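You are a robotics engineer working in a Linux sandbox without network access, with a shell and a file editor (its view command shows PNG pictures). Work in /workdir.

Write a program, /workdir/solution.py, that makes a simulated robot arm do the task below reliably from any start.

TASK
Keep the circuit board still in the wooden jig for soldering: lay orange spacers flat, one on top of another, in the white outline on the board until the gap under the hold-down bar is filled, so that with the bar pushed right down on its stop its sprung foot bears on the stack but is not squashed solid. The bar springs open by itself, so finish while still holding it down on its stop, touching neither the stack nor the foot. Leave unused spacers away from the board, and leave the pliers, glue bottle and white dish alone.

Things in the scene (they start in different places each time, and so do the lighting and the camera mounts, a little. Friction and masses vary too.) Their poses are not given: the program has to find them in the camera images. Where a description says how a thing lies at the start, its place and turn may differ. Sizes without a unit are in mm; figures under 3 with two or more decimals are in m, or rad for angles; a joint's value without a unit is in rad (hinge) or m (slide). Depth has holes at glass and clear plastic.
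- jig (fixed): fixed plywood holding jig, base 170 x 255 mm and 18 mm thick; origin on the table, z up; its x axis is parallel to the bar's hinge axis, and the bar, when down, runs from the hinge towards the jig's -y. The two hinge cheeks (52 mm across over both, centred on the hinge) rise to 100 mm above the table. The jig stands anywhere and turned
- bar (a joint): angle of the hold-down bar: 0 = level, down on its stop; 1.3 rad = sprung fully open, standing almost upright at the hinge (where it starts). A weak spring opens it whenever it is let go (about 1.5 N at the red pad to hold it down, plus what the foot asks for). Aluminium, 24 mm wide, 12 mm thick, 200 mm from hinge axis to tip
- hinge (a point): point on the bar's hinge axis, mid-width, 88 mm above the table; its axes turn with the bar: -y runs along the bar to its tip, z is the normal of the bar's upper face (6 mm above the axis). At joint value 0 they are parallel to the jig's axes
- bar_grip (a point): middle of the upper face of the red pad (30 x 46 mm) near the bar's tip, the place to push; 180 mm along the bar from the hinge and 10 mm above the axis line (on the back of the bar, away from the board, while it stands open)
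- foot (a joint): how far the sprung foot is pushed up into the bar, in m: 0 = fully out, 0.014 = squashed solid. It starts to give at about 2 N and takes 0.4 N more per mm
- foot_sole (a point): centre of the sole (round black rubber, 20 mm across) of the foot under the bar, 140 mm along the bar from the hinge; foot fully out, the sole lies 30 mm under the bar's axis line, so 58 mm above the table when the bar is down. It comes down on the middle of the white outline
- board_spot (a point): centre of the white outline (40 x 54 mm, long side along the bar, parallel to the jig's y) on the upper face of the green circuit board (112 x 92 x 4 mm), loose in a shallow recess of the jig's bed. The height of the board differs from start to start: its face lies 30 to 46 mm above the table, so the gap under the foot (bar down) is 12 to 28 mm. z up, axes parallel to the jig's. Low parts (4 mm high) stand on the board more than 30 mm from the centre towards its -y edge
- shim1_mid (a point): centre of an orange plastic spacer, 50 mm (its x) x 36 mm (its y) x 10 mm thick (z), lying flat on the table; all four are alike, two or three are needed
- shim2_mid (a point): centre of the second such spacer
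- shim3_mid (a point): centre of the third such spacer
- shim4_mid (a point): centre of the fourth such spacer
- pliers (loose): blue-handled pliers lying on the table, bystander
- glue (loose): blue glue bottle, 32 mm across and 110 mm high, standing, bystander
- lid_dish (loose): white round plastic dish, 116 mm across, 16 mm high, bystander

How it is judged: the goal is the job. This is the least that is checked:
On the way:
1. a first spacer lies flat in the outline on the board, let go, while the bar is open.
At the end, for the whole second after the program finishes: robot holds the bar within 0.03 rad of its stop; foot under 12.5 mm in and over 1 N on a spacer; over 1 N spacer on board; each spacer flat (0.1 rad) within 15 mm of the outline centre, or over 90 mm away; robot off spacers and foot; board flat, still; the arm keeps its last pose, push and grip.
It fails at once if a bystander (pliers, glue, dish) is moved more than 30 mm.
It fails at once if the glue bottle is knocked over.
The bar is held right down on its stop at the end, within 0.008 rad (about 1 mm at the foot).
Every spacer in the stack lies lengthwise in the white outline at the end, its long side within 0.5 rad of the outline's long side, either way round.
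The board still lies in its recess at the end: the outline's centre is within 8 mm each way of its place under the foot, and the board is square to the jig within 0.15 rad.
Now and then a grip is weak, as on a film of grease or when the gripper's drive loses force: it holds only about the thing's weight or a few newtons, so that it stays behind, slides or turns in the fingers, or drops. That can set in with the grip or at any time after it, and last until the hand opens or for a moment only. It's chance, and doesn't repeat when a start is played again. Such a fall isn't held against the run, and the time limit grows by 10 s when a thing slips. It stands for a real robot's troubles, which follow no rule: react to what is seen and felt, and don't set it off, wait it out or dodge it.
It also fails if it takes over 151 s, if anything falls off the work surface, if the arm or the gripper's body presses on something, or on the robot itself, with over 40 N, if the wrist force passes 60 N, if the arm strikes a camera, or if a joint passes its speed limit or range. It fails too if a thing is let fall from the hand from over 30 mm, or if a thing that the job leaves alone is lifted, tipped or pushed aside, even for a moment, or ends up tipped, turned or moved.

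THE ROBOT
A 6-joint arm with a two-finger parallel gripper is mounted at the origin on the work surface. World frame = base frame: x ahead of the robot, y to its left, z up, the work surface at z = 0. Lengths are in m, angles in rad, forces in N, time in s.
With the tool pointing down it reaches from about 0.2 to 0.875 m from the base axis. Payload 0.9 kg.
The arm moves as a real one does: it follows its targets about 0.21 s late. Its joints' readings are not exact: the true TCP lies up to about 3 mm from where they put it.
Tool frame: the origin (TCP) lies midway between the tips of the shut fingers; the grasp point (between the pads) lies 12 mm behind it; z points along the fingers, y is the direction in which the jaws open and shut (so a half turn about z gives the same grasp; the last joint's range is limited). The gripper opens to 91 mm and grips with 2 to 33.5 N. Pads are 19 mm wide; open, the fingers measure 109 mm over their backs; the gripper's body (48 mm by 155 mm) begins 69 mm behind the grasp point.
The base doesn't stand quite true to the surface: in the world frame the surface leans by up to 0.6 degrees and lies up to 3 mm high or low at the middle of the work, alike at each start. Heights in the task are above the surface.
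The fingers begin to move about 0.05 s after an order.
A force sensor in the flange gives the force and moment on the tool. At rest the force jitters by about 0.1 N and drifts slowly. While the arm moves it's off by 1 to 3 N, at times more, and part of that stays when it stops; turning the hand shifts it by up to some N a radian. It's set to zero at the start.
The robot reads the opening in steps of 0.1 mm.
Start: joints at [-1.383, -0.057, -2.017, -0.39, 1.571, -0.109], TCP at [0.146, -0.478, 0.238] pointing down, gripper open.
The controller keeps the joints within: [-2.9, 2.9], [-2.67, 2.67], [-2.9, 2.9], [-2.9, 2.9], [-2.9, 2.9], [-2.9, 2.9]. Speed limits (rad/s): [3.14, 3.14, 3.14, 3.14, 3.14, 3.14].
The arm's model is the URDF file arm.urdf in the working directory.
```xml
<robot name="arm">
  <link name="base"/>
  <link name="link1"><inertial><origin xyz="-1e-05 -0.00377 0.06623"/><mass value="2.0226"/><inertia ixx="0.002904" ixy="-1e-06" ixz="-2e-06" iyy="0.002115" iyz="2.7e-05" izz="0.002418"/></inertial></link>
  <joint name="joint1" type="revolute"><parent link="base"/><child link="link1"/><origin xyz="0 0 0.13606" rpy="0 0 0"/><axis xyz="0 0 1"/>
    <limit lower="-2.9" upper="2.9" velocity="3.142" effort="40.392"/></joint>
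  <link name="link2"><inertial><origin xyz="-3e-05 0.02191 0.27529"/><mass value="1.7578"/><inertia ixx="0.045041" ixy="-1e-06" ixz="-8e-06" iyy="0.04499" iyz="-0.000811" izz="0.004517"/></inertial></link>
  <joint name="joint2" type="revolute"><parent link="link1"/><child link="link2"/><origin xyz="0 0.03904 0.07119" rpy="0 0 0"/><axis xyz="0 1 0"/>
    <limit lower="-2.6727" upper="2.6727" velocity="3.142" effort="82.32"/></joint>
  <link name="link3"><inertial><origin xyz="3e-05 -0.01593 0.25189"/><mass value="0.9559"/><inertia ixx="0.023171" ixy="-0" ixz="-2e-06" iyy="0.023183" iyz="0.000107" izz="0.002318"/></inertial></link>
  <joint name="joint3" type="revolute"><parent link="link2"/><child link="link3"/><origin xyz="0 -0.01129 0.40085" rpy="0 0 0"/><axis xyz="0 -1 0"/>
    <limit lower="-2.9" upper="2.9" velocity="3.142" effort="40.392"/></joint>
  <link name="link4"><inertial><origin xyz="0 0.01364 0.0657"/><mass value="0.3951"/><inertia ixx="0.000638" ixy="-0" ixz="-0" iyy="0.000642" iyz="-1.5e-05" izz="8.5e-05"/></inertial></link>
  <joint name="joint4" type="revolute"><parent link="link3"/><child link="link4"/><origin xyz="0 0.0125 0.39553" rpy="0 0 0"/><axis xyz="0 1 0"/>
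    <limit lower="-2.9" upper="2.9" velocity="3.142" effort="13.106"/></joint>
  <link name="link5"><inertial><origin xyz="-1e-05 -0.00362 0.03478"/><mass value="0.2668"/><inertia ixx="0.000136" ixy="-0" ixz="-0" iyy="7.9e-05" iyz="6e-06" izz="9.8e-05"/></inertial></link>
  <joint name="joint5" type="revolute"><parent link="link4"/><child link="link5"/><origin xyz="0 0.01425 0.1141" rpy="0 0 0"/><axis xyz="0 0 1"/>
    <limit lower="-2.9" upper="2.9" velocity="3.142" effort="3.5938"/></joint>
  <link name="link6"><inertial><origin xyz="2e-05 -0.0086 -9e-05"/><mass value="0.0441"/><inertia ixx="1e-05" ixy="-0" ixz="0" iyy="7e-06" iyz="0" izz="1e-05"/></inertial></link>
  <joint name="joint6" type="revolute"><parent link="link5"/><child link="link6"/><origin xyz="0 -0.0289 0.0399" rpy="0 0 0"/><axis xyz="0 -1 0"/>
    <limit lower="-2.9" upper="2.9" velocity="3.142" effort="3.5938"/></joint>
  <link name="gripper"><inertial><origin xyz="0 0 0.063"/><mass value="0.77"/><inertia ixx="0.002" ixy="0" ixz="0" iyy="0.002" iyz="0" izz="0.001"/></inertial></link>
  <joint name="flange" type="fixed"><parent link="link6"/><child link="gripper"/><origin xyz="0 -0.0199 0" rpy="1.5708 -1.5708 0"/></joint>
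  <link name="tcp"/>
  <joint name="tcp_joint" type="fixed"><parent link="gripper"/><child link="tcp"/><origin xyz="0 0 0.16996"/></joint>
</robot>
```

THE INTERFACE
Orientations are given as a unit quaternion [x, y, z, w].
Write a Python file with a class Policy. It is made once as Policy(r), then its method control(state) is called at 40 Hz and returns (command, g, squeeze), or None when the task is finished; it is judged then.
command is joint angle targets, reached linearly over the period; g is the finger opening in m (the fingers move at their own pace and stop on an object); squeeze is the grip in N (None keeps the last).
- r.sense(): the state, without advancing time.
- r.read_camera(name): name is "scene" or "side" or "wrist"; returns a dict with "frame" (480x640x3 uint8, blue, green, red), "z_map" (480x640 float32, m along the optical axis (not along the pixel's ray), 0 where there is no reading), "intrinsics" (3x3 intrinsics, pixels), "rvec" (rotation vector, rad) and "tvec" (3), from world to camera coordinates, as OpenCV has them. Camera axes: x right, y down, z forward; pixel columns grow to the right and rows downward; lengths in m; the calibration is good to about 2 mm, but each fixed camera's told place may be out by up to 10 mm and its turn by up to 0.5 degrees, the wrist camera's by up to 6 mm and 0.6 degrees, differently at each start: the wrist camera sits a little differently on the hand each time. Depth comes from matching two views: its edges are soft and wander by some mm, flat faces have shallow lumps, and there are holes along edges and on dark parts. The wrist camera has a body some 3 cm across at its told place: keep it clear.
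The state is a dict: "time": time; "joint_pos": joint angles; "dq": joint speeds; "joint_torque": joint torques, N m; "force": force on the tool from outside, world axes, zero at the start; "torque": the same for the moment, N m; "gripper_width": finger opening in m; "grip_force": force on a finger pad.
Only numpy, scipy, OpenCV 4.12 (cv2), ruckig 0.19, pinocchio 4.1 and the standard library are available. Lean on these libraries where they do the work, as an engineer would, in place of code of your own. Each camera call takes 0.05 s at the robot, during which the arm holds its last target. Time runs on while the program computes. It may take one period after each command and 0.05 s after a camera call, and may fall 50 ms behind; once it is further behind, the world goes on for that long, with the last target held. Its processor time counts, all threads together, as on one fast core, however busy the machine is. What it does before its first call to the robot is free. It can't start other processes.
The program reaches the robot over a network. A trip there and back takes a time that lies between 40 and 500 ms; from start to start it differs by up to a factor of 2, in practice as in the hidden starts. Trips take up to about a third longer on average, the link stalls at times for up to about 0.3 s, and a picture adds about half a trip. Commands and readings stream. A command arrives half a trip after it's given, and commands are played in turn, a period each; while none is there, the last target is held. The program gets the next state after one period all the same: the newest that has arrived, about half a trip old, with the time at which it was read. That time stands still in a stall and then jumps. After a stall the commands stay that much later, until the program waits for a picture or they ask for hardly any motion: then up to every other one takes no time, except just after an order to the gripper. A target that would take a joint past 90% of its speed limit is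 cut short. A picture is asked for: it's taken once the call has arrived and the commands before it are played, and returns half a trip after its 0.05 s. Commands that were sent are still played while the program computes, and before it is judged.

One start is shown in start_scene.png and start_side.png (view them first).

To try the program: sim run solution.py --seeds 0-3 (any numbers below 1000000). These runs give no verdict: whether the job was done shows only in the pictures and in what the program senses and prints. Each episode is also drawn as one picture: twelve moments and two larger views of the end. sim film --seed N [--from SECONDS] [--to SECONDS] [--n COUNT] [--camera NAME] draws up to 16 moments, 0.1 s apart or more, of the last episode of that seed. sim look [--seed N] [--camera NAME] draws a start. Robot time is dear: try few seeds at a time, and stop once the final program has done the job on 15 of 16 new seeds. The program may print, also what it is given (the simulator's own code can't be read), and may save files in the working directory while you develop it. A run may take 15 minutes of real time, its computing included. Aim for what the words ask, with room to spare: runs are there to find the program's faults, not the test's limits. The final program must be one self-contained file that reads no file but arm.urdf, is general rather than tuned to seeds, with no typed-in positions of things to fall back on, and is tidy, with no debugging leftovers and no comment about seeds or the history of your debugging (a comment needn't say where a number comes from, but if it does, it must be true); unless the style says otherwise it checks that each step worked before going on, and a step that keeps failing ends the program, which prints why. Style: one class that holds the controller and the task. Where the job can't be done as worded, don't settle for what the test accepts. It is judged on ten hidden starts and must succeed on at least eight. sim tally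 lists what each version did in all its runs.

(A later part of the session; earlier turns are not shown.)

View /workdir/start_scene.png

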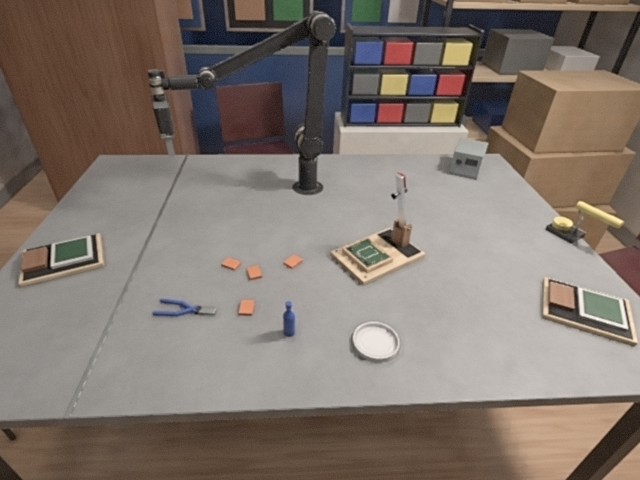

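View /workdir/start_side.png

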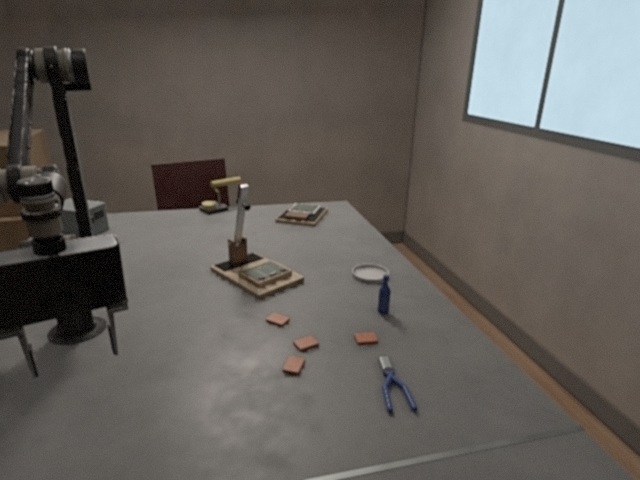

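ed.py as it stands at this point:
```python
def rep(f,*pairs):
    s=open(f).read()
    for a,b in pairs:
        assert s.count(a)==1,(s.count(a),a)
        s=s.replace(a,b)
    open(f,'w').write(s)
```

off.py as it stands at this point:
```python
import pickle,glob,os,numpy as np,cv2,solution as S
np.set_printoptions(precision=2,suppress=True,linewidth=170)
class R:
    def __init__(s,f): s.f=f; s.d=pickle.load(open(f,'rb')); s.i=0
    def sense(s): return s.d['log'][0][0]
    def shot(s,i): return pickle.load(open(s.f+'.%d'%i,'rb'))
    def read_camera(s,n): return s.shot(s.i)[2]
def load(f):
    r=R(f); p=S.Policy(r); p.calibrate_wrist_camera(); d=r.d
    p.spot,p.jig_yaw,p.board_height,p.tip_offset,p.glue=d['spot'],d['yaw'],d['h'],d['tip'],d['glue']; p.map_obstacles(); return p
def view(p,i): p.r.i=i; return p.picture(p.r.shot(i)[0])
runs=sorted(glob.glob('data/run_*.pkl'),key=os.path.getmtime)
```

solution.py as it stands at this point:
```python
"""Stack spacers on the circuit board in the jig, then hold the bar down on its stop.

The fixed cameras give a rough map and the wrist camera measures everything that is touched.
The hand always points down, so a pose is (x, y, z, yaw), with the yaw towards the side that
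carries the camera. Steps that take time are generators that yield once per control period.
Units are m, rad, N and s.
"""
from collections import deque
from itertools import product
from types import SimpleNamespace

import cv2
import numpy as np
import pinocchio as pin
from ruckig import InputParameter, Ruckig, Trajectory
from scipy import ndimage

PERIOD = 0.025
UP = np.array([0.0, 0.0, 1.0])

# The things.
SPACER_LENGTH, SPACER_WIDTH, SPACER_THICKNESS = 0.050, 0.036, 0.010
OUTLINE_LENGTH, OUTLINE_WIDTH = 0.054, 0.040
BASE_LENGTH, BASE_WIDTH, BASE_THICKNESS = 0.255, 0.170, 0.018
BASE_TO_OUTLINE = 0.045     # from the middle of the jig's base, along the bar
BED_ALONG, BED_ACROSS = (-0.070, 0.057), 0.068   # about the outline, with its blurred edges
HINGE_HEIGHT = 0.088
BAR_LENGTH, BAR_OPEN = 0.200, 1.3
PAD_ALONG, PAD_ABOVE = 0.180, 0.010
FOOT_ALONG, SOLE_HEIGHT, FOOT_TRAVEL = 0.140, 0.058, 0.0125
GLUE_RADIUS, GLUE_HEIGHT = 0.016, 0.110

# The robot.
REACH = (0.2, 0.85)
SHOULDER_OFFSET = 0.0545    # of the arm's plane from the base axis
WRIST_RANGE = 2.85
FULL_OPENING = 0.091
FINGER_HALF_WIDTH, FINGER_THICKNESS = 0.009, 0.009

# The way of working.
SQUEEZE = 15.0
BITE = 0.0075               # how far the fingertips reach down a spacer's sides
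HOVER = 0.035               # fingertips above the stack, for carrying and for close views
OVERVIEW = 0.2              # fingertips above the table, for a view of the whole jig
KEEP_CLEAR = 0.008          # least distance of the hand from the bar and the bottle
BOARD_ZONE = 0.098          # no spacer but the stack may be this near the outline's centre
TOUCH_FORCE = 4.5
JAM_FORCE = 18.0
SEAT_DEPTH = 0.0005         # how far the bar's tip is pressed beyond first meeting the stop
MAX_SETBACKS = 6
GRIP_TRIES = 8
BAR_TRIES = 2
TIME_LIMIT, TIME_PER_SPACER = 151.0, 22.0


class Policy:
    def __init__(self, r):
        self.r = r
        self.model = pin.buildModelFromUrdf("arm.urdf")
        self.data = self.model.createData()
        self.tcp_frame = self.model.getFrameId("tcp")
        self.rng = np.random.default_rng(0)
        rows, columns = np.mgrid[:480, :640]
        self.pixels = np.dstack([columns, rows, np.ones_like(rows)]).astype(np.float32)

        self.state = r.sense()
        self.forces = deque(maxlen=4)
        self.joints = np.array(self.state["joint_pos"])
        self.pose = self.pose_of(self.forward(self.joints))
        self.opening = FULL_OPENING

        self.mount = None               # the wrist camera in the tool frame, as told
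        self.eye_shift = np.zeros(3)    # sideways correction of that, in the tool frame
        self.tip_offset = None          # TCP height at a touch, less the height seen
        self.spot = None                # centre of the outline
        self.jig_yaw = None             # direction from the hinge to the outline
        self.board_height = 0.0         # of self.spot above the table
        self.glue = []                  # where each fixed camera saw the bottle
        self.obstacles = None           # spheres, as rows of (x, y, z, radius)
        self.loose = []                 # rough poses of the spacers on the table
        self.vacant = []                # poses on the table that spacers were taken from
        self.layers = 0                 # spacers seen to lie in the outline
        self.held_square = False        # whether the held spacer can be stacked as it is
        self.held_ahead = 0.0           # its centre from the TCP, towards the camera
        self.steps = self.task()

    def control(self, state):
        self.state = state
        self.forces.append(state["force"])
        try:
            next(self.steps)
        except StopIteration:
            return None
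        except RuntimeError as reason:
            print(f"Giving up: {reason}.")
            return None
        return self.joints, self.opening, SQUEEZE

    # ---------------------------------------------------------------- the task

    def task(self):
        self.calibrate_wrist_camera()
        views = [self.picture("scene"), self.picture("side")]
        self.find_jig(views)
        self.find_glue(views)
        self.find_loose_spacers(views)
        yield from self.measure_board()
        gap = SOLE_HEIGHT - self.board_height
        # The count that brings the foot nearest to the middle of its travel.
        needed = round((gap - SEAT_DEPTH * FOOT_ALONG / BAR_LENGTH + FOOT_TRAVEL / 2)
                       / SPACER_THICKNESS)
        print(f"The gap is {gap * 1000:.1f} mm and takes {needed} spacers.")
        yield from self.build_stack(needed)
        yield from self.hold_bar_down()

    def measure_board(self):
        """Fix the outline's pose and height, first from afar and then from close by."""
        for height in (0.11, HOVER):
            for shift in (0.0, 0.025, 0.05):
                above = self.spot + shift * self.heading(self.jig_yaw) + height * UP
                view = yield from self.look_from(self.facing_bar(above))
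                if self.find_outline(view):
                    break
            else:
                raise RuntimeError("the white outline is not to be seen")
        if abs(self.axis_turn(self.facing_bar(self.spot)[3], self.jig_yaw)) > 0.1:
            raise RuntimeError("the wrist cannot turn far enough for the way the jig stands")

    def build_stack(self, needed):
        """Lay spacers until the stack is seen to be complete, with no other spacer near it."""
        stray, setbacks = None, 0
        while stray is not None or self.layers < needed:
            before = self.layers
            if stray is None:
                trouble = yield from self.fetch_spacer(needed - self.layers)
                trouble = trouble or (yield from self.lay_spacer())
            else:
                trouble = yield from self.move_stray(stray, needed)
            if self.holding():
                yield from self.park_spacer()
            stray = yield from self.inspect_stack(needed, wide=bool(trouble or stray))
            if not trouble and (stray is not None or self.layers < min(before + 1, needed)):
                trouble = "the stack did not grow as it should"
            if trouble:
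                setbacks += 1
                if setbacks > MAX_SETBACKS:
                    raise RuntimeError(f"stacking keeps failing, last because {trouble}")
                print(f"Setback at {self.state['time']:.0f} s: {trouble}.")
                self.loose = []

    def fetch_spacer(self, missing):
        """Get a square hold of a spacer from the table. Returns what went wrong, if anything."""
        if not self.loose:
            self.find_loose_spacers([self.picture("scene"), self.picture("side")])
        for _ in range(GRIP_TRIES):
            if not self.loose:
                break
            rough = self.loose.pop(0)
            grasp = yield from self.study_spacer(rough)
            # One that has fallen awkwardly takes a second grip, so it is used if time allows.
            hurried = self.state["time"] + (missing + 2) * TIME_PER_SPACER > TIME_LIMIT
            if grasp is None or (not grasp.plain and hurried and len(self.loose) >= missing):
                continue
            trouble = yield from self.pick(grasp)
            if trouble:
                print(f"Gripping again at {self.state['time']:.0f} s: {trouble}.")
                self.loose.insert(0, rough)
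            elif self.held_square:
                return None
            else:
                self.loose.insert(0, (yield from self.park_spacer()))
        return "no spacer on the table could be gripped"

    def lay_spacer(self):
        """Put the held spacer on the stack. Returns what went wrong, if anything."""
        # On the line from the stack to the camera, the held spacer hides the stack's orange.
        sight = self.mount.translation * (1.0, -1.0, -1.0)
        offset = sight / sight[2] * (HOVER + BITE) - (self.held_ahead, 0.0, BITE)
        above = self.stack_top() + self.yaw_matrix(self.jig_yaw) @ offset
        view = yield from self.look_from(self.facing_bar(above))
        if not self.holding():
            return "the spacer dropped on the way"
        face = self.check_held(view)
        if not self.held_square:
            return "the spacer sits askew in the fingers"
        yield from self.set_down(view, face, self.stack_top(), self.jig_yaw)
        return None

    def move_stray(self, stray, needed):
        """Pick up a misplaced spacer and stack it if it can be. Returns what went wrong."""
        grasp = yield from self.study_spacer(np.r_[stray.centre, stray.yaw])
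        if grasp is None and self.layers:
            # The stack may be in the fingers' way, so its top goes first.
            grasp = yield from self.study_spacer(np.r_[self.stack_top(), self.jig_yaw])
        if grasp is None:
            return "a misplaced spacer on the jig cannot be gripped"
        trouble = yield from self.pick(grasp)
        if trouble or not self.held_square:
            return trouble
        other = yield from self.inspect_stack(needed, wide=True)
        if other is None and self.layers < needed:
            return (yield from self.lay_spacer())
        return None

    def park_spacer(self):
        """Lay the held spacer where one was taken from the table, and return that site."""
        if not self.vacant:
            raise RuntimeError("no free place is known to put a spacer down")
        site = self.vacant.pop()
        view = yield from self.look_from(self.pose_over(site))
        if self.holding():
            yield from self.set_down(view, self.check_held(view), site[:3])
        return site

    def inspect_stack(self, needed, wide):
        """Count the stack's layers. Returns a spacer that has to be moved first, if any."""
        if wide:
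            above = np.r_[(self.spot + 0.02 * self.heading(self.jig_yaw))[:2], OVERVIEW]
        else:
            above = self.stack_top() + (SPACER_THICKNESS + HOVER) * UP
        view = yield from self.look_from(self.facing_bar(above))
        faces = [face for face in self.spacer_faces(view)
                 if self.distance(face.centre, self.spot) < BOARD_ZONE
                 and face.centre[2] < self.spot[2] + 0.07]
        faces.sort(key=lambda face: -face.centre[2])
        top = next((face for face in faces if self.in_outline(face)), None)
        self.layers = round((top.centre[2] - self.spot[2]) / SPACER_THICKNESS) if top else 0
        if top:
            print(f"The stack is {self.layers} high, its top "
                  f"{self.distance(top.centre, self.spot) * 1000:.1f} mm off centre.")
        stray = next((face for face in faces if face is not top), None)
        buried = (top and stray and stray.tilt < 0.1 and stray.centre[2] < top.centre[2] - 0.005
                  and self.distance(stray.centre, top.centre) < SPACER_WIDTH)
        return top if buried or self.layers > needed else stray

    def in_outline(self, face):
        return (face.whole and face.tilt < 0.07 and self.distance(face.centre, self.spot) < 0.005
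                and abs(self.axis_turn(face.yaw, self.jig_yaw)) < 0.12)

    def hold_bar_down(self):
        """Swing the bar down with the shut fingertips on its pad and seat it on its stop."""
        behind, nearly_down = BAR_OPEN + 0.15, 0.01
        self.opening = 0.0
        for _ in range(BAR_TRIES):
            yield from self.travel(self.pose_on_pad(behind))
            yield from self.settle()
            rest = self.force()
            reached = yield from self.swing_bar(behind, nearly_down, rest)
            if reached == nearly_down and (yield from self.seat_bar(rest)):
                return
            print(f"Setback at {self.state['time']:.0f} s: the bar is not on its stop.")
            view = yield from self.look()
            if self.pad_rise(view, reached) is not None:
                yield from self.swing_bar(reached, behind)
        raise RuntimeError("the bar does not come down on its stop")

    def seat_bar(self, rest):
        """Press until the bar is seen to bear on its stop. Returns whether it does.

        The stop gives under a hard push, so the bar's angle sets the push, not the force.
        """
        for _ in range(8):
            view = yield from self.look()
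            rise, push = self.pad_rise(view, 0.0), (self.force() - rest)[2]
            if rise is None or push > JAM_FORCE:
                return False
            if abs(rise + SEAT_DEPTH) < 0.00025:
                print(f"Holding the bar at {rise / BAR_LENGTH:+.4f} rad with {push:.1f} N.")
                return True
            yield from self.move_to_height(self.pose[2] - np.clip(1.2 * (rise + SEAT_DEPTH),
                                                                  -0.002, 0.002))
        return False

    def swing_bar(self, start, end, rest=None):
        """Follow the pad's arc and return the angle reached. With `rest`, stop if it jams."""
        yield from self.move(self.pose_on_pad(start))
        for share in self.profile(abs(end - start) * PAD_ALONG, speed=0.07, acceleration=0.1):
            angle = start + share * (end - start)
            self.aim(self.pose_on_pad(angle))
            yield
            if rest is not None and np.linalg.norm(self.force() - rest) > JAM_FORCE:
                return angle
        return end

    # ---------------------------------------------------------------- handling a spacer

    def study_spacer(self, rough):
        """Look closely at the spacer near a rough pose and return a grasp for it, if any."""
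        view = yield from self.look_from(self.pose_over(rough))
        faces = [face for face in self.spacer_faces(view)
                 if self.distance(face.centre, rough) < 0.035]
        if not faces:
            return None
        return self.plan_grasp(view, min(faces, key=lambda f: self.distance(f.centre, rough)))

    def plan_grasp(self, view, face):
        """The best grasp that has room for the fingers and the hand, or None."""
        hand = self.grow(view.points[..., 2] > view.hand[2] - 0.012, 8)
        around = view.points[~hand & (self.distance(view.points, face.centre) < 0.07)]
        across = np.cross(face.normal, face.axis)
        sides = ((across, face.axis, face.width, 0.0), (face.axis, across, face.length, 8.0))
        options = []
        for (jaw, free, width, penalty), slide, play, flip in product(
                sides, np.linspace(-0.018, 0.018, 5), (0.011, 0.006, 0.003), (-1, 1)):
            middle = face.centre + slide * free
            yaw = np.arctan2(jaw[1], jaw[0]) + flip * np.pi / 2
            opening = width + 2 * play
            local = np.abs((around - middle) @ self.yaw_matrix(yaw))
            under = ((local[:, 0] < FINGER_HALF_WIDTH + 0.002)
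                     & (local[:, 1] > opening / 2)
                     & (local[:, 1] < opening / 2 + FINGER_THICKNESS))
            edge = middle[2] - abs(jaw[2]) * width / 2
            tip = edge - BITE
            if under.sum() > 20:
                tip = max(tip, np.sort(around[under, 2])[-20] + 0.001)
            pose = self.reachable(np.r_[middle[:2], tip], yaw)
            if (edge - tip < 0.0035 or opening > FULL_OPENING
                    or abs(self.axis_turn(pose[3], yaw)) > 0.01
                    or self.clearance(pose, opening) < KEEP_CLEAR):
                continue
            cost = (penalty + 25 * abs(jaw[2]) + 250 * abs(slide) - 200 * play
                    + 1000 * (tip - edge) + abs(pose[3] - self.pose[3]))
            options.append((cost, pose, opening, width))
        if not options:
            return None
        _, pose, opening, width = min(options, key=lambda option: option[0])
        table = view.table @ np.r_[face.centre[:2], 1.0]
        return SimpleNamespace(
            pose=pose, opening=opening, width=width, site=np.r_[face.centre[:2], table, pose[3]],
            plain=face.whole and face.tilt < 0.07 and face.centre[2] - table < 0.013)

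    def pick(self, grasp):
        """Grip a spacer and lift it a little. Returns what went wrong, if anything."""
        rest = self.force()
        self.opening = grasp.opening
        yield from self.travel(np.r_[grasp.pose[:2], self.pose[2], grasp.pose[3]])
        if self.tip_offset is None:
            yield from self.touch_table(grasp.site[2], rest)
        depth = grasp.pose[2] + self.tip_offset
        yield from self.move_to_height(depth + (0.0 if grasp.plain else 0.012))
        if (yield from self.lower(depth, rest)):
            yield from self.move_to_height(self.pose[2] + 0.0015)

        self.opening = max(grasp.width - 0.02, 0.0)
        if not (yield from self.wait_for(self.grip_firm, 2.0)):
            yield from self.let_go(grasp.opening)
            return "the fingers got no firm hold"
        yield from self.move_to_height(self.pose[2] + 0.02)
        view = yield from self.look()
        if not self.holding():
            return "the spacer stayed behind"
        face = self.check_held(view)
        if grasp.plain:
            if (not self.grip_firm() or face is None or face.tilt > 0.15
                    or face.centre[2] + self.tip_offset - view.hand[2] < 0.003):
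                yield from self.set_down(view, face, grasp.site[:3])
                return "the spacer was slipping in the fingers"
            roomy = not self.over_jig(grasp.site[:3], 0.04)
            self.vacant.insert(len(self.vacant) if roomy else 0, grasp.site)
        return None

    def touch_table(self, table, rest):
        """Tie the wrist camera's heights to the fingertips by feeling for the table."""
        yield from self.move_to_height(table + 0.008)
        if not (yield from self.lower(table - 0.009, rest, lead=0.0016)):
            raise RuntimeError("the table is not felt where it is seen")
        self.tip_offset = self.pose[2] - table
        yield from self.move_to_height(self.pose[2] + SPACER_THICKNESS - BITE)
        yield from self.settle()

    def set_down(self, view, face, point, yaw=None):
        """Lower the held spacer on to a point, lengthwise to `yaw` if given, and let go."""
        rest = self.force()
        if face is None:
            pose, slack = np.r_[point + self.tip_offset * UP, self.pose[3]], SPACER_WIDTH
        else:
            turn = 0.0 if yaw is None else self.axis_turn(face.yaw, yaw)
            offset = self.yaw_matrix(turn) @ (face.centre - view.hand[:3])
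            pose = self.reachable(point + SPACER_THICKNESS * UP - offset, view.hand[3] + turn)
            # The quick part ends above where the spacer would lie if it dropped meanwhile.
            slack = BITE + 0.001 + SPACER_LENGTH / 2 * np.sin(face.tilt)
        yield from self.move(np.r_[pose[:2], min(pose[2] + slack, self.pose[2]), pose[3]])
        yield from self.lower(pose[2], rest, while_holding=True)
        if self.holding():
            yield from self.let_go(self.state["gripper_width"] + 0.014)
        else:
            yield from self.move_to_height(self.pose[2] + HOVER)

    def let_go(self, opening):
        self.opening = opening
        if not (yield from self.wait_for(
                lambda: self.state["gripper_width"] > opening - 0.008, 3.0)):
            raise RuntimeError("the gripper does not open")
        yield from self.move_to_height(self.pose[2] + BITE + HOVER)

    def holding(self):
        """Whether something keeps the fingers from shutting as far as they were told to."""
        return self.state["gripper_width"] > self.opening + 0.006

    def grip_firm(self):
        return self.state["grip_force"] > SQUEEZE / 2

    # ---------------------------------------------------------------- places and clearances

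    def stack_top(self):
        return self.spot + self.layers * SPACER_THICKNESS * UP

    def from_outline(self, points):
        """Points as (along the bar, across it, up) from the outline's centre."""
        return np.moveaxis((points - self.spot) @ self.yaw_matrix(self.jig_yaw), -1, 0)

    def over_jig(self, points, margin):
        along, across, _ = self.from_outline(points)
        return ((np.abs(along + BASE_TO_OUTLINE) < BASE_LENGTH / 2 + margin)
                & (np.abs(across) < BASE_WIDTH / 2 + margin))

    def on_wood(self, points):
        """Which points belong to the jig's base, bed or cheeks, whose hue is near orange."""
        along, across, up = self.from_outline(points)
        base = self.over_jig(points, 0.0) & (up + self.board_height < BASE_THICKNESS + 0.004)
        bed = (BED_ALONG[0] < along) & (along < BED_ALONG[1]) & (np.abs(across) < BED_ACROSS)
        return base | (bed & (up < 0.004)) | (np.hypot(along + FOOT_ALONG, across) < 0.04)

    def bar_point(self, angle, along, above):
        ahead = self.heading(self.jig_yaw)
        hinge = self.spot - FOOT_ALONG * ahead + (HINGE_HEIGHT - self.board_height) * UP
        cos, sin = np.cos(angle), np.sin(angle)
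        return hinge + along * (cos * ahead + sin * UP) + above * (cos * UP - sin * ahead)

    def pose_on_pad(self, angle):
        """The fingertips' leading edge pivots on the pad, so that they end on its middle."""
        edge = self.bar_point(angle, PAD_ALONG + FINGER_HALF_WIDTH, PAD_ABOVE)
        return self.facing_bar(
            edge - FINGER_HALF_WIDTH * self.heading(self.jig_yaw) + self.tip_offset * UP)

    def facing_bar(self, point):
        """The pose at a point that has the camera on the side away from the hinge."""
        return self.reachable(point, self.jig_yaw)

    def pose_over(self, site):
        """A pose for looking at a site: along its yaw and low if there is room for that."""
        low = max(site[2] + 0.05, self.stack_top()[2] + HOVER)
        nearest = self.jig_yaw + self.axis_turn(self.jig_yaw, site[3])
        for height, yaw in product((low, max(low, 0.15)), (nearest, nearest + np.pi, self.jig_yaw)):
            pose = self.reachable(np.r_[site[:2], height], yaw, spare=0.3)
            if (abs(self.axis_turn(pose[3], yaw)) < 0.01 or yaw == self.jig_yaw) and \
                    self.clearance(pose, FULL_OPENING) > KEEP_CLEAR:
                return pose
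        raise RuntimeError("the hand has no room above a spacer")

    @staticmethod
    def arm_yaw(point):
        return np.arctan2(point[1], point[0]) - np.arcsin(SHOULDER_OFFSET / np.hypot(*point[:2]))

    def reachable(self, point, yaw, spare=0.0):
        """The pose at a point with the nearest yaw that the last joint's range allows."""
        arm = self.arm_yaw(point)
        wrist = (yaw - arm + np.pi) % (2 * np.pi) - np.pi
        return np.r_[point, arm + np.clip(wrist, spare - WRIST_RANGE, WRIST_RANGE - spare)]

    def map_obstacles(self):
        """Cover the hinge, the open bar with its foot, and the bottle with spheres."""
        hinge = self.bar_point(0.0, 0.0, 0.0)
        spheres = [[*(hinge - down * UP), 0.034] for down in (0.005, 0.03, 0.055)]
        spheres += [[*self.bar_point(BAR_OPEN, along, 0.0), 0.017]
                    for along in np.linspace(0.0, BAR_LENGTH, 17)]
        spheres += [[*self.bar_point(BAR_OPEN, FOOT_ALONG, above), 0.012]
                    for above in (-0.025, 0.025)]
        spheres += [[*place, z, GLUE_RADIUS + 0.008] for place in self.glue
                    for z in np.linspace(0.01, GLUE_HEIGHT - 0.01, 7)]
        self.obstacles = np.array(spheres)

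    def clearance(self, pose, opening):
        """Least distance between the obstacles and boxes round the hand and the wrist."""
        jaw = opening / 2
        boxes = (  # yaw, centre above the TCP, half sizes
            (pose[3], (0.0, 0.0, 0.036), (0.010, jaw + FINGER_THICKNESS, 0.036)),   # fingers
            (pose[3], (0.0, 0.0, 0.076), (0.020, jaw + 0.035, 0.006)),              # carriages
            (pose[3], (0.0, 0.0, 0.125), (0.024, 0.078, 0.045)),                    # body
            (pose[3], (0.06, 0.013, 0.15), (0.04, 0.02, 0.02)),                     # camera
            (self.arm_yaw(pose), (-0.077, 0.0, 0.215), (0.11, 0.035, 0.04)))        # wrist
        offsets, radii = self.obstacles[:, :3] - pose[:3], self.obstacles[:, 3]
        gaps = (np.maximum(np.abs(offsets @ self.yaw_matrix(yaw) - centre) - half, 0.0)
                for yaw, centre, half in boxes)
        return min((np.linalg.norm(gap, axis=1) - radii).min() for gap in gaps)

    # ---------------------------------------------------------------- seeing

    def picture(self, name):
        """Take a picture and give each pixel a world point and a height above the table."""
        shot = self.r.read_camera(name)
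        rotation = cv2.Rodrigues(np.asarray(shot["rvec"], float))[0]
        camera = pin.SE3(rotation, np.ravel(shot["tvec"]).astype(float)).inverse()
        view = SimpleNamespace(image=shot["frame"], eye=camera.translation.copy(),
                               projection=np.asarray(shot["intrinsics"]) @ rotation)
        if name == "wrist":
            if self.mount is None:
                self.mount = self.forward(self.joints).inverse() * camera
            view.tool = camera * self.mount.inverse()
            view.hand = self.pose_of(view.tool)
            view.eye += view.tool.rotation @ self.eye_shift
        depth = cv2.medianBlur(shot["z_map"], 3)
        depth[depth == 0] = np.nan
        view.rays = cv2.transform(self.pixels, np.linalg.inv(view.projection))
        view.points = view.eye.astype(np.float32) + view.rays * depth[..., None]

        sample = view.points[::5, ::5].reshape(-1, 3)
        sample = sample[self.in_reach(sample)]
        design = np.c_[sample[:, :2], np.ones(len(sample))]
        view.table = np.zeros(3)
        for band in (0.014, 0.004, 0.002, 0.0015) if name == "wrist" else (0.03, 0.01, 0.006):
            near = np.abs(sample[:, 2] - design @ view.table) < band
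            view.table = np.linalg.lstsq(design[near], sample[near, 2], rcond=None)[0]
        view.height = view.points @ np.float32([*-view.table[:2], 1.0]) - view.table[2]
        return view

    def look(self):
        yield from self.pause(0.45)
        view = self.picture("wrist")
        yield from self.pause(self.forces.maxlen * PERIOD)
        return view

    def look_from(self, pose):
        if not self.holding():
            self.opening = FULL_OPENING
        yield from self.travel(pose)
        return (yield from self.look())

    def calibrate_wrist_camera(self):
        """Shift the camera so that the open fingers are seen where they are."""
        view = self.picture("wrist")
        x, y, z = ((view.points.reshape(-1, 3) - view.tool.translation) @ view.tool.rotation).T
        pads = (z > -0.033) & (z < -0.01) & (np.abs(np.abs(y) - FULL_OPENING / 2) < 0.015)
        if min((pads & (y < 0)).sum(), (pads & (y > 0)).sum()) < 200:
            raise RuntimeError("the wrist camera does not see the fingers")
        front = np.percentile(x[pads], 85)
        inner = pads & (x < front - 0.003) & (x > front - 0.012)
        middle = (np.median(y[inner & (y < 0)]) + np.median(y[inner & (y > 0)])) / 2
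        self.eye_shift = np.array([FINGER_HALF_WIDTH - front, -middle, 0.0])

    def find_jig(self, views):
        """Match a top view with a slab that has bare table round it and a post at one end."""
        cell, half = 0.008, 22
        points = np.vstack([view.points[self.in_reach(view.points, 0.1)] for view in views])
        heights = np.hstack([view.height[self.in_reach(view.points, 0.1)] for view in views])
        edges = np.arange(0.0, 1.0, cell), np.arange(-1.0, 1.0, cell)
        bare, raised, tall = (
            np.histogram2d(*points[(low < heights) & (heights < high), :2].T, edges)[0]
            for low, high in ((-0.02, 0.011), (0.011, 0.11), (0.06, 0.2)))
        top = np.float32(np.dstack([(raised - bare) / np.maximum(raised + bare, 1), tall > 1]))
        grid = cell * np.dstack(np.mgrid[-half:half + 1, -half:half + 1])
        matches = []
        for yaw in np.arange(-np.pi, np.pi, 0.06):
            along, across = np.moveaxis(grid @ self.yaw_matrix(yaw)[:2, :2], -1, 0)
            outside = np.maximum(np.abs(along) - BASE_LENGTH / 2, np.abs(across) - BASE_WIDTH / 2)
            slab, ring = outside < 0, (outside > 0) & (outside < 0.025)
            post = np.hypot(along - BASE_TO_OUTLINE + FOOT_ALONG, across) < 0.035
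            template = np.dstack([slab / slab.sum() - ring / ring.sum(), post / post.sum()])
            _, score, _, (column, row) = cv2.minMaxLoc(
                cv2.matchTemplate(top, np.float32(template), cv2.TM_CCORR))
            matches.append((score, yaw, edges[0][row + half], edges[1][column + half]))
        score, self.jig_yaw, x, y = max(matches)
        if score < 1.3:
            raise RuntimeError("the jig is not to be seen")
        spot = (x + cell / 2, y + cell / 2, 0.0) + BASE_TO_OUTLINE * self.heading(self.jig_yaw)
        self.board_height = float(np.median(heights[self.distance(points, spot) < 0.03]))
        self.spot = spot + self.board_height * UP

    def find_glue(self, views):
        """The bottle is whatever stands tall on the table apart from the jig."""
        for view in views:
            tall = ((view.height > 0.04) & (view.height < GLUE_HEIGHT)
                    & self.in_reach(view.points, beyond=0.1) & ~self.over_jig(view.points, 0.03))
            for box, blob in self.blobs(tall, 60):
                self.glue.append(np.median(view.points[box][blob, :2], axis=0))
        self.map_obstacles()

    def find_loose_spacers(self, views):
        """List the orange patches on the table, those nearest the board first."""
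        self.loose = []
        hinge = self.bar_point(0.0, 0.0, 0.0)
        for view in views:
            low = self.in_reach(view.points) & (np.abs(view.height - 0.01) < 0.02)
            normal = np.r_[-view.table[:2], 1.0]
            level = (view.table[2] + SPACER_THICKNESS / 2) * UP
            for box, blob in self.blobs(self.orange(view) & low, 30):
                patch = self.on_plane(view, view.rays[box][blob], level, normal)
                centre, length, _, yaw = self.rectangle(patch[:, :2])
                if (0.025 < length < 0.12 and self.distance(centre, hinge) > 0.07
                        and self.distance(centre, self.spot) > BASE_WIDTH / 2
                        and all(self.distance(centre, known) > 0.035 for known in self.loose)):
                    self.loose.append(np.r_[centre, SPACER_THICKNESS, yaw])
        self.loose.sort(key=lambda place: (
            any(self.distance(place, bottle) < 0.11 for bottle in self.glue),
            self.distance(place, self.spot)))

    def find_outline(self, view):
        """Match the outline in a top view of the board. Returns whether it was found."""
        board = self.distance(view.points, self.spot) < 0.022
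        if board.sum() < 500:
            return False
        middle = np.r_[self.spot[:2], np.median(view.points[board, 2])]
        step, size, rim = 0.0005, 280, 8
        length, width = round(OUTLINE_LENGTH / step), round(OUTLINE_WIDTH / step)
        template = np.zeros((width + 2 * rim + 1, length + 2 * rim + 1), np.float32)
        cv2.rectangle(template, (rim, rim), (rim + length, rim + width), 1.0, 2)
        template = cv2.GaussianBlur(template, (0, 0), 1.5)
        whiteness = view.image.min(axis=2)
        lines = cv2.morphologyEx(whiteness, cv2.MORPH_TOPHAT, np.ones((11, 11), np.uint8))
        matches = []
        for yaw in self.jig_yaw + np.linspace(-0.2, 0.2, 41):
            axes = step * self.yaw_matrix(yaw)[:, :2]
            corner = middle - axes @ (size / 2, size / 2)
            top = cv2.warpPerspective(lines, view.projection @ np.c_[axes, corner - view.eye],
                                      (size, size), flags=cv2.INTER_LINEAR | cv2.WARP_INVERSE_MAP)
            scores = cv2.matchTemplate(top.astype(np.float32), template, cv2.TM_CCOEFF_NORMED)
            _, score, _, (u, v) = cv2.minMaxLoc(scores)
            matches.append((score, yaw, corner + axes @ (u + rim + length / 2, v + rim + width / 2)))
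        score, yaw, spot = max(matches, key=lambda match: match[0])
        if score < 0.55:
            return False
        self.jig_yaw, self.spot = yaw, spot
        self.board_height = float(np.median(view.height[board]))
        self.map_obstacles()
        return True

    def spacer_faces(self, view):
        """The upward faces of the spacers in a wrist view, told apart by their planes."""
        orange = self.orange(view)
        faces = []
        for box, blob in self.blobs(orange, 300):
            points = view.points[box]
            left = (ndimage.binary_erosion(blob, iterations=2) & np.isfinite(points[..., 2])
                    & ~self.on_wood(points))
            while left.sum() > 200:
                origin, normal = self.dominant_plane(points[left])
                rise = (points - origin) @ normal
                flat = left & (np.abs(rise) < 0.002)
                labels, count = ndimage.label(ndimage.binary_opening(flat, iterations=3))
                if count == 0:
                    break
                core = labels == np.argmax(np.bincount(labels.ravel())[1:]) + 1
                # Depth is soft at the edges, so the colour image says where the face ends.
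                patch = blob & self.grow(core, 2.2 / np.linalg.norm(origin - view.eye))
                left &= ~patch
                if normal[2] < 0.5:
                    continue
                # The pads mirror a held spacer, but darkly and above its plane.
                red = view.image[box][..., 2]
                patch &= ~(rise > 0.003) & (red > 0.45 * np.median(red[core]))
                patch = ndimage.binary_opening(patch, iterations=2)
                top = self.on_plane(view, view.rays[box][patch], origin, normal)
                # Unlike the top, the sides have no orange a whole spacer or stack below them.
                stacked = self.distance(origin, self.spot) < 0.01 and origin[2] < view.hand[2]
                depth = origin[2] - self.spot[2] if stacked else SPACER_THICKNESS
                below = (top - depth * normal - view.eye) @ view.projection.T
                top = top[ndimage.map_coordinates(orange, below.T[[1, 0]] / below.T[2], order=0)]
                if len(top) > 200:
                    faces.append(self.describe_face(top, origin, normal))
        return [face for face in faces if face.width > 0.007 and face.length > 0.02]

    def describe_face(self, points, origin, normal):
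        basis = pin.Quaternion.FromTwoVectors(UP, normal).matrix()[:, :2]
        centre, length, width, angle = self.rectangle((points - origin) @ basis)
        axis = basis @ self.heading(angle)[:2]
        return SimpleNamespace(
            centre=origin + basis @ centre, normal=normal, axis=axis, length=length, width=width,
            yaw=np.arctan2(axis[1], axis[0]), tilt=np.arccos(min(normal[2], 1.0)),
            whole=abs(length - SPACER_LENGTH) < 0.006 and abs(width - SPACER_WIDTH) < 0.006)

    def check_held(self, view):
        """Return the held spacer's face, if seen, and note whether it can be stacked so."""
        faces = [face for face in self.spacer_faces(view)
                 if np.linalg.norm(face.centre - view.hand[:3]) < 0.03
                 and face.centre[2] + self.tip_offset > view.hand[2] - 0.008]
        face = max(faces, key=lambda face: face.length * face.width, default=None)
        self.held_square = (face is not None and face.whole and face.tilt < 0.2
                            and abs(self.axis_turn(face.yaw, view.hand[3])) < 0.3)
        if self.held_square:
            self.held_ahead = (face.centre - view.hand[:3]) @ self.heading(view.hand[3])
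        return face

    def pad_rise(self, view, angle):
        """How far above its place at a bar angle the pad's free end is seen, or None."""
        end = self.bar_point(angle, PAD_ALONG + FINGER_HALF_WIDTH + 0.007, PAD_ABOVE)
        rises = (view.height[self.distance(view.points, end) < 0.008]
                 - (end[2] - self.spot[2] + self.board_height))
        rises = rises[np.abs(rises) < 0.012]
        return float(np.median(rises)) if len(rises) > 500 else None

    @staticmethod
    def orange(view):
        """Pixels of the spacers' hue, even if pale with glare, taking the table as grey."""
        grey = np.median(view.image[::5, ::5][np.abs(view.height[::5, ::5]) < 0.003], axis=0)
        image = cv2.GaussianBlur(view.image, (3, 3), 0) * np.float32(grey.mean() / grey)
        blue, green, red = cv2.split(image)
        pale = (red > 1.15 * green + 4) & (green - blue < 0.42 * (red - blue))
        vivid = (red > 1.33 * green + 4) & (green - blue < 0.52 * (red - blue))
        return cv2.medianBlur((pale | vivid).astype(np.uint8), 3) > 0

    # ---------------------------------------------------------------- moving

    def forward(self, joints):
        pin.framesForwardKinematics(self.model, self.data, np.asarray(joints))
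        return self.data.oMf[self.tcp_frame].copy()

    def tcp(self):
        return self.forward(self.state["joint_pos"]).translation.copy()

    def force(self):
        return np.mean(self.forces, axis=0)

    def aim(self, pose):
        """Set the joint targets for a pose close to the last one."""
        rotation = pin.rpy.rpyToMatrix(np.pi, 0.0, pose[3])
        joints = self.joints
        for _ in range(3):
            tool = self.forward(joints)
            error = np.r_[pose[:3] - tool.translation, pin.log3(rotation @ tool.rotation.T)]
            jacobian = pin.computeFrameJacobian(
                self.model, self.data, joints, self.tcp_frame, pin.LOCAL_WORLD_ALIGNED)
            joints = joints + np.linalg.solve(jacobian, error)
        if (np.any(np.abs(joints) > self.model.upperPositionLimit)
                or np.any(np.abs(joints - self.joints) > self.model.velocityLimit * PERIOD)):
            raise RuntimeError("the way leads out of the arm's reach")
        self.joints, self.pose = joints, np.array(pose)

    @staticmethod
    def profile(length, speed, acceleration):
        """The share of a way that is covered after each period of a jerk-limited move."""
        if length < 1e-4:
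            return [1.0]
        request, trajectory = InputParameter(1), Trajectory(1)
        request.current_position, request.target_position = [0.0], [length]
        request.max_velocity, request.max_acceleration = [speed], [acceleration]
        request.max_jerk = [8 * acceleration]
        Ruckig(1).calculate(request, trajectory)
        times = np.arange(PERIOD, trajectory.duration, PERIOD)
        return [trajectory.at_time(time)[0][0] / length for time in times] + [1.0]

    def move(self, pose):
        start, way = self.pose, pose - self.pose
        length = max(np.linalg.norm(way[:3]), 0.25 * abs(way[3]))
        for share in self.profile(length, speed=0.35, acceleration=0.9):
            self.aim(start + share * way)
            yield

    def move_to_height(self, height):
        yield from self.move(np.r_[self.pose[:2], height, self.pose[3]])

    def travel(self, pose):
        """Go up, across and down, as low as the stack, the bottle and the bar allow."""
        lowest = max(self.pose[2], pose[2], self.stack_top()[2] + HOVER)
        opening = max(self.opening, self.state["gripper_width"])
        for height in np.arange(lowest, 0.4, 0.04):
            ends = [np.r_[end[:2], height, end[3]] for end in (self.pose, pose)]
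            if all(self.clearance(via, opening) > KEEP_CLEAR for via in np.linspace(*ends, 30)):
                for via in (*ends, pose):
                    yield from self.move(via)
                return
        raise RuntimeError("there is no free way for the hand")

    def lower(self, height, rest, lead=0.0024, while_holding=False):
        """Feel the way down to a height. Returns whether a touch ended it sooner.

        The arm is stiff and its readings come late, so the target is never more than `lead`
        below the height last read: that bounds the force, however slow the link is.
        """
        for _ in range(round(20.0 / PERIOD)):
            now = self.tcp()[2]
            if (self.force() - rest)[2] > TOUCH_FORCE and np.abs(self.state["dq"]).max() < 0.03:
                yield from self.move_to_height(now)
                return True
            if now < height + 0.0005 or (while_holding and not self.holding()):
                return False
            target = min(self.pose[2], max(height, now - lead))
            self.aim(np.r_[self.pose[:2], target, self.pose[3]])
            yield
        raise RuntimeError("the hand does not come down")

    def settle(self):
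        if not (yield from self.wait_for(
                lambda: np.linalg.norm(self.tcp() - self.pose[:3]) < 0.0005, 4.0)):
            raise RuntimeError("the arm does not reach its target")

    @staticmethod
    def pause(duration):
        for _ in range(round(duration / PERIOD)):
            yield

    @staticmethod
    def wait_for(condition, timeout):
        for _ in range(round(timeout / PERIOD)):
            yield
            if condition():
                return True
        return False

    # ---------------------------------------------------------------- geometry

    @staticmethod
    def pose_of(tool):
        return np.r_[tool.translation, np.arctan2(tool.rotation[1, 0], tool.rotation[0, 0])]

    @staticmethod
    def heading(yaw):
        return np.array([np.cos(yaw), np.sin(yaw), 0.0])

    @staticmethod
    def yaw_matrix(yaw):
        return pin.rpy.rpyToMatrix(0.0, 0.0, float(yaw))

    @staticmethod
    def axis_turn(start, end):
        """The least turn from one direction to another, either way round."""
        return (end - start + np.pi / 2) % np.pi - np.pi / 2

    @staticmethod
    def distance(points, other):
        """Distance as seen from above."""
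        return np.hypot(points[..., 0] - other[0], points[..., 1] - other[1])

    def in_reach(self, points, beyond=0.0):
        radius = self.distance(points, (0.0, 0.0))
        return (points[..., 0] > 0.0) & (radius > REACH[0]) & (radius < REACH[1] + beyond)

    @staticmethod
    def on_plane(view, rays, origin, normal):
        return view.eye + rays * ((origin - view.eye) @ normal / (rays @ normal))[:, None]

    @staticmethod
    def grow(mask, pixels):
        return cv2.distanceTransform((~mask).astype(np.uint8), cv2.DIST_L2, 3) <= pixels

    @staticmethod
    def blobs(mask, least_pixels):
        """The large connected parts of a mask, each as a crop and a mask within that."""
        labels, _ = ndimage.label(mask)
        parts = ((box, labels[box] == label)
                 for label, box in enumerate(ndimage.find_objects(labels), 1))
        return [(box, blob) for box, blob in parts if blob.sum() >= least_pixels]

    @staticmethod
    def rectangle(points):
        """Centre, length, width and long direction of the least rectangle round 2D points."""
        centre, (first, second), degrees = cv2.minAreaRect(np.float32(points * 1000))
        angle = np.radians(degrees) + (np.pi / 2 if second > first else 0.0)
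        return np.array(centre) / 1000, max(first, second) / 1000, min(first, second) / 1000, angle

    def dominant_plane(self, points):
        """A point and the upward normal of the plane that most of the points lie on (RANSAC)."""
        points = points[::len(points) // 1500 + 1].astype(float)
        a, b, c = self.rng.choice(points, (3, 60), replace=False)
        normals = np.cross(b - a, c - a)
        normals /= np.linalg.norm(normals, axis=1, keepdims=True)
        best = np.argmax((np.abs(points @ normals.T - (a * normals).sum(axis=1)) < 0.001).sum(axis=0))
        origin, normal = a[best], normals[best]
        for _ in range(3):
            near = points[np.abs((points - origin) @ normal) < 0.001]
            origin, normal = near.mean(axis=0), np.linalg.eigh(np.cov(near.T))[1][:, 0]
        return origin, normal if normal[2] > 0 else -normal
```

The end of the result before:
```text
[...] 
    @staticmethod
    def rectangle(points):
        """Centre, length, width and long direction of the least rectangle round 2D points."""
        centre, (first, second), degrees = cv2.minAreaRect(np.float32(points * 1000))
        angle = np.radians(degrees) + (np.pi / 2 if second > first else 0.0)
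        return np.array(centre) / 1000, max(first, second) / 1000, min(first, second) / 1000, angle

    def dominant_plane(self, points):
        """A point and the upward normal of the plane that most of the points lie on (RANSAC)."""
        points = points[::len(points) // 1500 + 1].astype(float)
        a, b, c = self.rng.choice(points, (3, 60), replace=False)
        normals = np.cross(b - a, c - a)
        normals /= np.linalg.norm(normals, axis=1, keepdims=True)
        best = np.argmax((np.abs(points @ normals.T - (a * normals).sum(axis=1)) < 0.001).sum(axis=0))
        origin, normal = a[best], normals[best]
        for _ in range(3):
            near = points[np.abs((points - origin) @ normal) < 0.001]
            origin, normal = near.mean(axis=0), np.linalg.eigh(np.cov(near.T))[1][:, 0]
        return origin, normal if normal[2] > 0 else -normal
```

```bash
cd /workdir; python3 - <<'E'
from ed import rep
rep('solution.py',
("""            if all(self.clearance(via, opening) > KEEP_CLEAR for via in np.linspace(*ends, 30)):
""","""            way = np.vstack([np.linspace(*ends, 30), np.linspace(ends[1], pose, 6)])
            if all(self.clearance(via, opening) > KEEP_CLEAR for via in way):
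"""),
("(0.11, 0.035, 0.04)","(0.105, 0.028, 0.04)"),("0.028, 0.04)))        # wrist","0.028, 0.04)))       # wrist"),
("""                    or self.clearance(pose, opening) < KEEP_CLEAR):
""","""                    or self.clearance(pose, opening) < KEEP_CLEAR
                    or self.clearance(above, FULL_OPENING) < KEEP_CLEAR + 0.001):
"""),
("""            if (edge - tip < 0.0035""","""            above = np.r_[pose[:2], self.pose[2], pose[3]]
            if (edge - tip < 0.0035"""),
("""            if (self.force() - rest)[2] > TOUCH_FORCE and np.abs(self.state["dq"]).max() < 0.03:
""","""            creeping = now < self.pose[2] + 0.008 and np.abs(self.state["dq"]).max() < 0.03
            if creeping and (self.force() - rest)[2] > TOUCH_FORCE:
"""),
("""            matches.append((score, yaw, corner + axes @ (u + rim + length / 2, v + rim + width / 2)))
""","""            centre = corner + axes @ (u + rim + length / 2, v + rim + width / 2)
            matches.append((score, yaw, centre))
"""),
("""        best = np.argmax((np.abs(points @ normals.T - (a * normals).sum(axis=1)) < 0.001).sum(axis=0))
""","""        misses = np.abs(points @ normals.T - (a * normals).sum(axis=1))
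        best = np.argmax((misses < 0.001).sum(axis=0))
"""),
("""            if (abs(self.axis_turn(pose[3], yaw)) < 0.01 or yaw == self.jig_yaw) and \\
                    self.clearance(pose, FULL_OPENING) > KEEP_CLEAR:
""","""            turned = abs(self.axis_turn(pose[3], yaw)) < 0.01 or yaw == self.jig_yaw
            if turned and self.clearance(pose, FULL_OPENING) > KEEP_CLEAR + 0.001:
"""))
E
cat > v8.py <<'E'
from off import *
for f in runs[1:]:
    p=load(f); v=view(p,p.r.d['n']-3); r=p.pad_rise(v,0.)
    if r is None: continue
    b,g,R=cv2.split(v.image.astype('f4')); red=cv2.erode(((R>1.3*g)&(v.height>.09)&(v.height<.102)).astype('u1'),np.ones((13,13)))>0
    al,ac,_=p.from_outline(v.points[(R>1.3*g)&(abs(v.height-.0975)<.002)])
    cl=min(p.clearance(p.facing_bar(p.spot+h*S.UP),.091) for h in np.arange(0,.2,.01))
    print(f[-10:],'rise %.2f red %.2f'%(r*1e3,np.median(v.height[red])*1e3-98),'pad along',np.percentile(al,[.5,99.5])*1e3,'across',np.percentile(ac,[1,99])*1e3,'q6 %.0f clear %.0f'%(np.degrees(p.r.d['log'][-1][0]['joint_pos'][5]),cl*1e3))
E
python3 v8.py; cat solution.py devtail.py > dev.py; sim run dev.py --seeds 14; sim run dev.py --seeds 35
```

```text
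379065.pkl rise -0.39 red -0.43 pad along [17.92 62.76] across [-14.4   13.94] q6 116 clear 30
384589.pkl rise -0.46 red -0.48 pad along [17.55 62.52] across [-14.59  13.59] q6 78 clear 38
423406.pkl rise -0.49 red -0.49 pad along [18.16 62.59] across [-13.86  14.39] q6 119 clear 29
438523.pkl rise -0.34 red -0.35 pad along [18.32 62.87] across [-14.32  13.92] q6 86 clear 38
779133.pkl rise -0.45 red -0.46 pad along [18.63 62.8 ] across [-14.94  13.4 ] q6 103 clear 35
897173.pkl rise -0.54 red -0.55 pad along [17.8  62.19] across [-14.19  14.22] q6 137 clear 27
025650.pkl rise -0.46 red -0.47 pad along [19.26 63.04] across [-14.38  14.26] q6 97 clear 37
569414.pkl rise -0.43 red -0.46 pad along [17.91 62.14] across [-14.37  14.05] q6 87 clear 38
712280.pkl rise -0.36 red -0.37 pad along [18.26 63.07] across [-13.77  14.38] q6 85 clear 38
850151.pkl rise -0.69 red -0.71 pad along [19.27 63.35] across [-14.49  13.53] q6 115 clear 30
106541.pkl rise -0.42 red -0.47 pad along [17.87 62.53] across [-14.35  13.88] q6 78 clear 38
287794.pkl rise -0.36 red -0.41 pad along [18.4  63.22] across [-14.33  13.7 ] q6 116 clear 30
390635.pkl rise -0.49 red -0.55 pad along [18.61 63.02] across [-14.3   13.99] q6 67 clear 34
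457750.pkl rise -0.63 red -0.61 pad along [18.63 62.67] across [-14.07  14.07] q6 137 clear 27
seed 14: ran (69.77 s, 0.51 s of it while the program computed)
  peaks (forces smoothed over 0.04 s; joint_speed as a share of its limit): {'wrist_N': 14.77, 'joint_speed': 0.3}
  printed:
      7.4 outline True [608.6 236.3  43.6] moved [ 5.3 -7.3  2.7] -0.03 h 42.12 loose 4 glue [ 773.4 -103.5  760.9 -117.3]
      9.9 outline True [608.3 236.7  43.4] moved [-0.3  0.4 -0.1] 0.0 h 42.0 loose 4 glue [ 773.4 -103.5  760.9 -117.3]
    The gap is 16.0 mm and takes 2 spacers.
     12.8 #5  | tab [  6.9   5.1 -67.5] 49.8x37.4 yaw -0.013 tilt 0.014
     24.1 #6  | HELD [ 0.3 -0.2  8.2] 49.5x37.2 yaw -0.008 tilt 0.009
     27.5 #7  | HELD [ 0.4 -0.2  8.1] 49.8x36.0 yaw -0.006 tilt 0.006
     34.9 #8  | JIG [-0.4  0.4 10. ] 49.6x36.6 yaw -0.001 tilt 0.007
    The stack is 1 high, its top 0.6 mm off centre.
     37.9 #9  | tab [  4.5   8.  -76.8] 50.0x37.7 yaw 0.014 tilt 0.013
     43.0 #10  | HELD [ 0.4 -0.1  8.5] 50.0x36.4 yaw -0.007 tilt 0.007
     46.5 #11  | HELD [ 0.8 -0.1  8.5] 50.6x36.4 yaw -0.004 tilt 0.008
     53.9 #12  | JIG [-1.   0.5 20.1] 50.2x36.2 yaw -0.002 tilt 0.010
    The stack is 2 high, its top 1.2 mm off centre.
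    Holding the bar at -0.0020 rad with 5.0 N.
    data/run_219970005.pkl
     66.6 end high -0.27 cmd -0.6 F [-0.1 -0.6  5.4] shift [ 3.1 -2.   0. ] tip -0.8
seed 14 drawn, picture: /workdir/pics/film_23_14.png
1 run
seed 35: ran (91.69 s, 0.55 s of it while the program computed)
  peaks (forces smoothed over 0.04 s; joint_speed as a share of its limit): {'wrist_N': 14.65, 'joint_speed': 0.27}
  printed:
      7.6 outline True [608.2 118.2  32.2] moved [ 3.2 -0.4 -4.1] -0.03 h 37.4 loose 4 glue [758.  -58.8 747.1 -56.1]
     10.4 outline True [607.5 118.4  32.6] moved [-0.7  0.2  0.4] 0.0 h 37.36 loose 4 glue [758.  -58.8 747.1 -56.1]
    The gap is 20.6 mm and takes 3 spacers.
     13.3 #5  | tab [ -2.7   6.7 -62.7] 50.7x37.4 yaw -0.125 tilt 0.005
     22.1 #6  | HELD [ 0.4 -0.4  2.4] 49.6x37.2 yaw -0.004 tilt 0.007
     25.2 #7  | HELD [ 0.4 -0.5  2.3] 49.9x36.6 yaw 0.006 tilt 0.009
     33.6 #8  | JIG [-0.4  0.5  9.9] 49.1x36.8 yaw -0.004 tilt 0.009
    The stack is 1 high, its top 0.7 mm off centre.
     36.2 #9  | tab [ -3.7   8.8 -73.1] 50.9x37.4 yaw -0.150 tilt 0.007
     41.5 #10  | HELD [ 0.6 -0.3  2.6] 50.3x36.7 yaw 0.015 tilt 0.009
     45.0 #11  | HELD [-0.2 -0.5  2.6] 50.6x36.6 yaw 0.007 tilt 0.009
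     52.9 #12  | JIG [ 0.1  0.7 19.9] 49.5x36.5 yaw -0.007 tilt 0.008
    The stack is 2 high, its top 0.7 mm off centre.
     55.9 #13  | tab [ -9.9   1.4 -82.6] 51.2x37.3 yaw -0.042 tilt 0.007
     61.1 #14  | HELD [ 0.2 -0.2  2.7] 50.2x36.7 yaw -0.002 tilt 0.011
     64.9 #15  | HELD [-0.3 -0.4  2.6] 49.6x36.6 yaw 0.013 tilt 0.012
     73.1 #16  | JIG [-0.1  0.6 30. ] 49.0x36.7 yaw -0.007 tilt 0.010
    The stack is 3 high, its top 0.6 mm off centre.
    Holding the bar at -0.0024 rad with 7.8 N.
    data/run_220064635.pkl
     88.1 end high -0.97 cmd -2.16 F [-4.6 -1.1  8.1] shift [ 4.7 -1.7  0. ] tip 5.4
seed 35 drawn, picture: /workdir/pics/film_24_35.png
1 run
```

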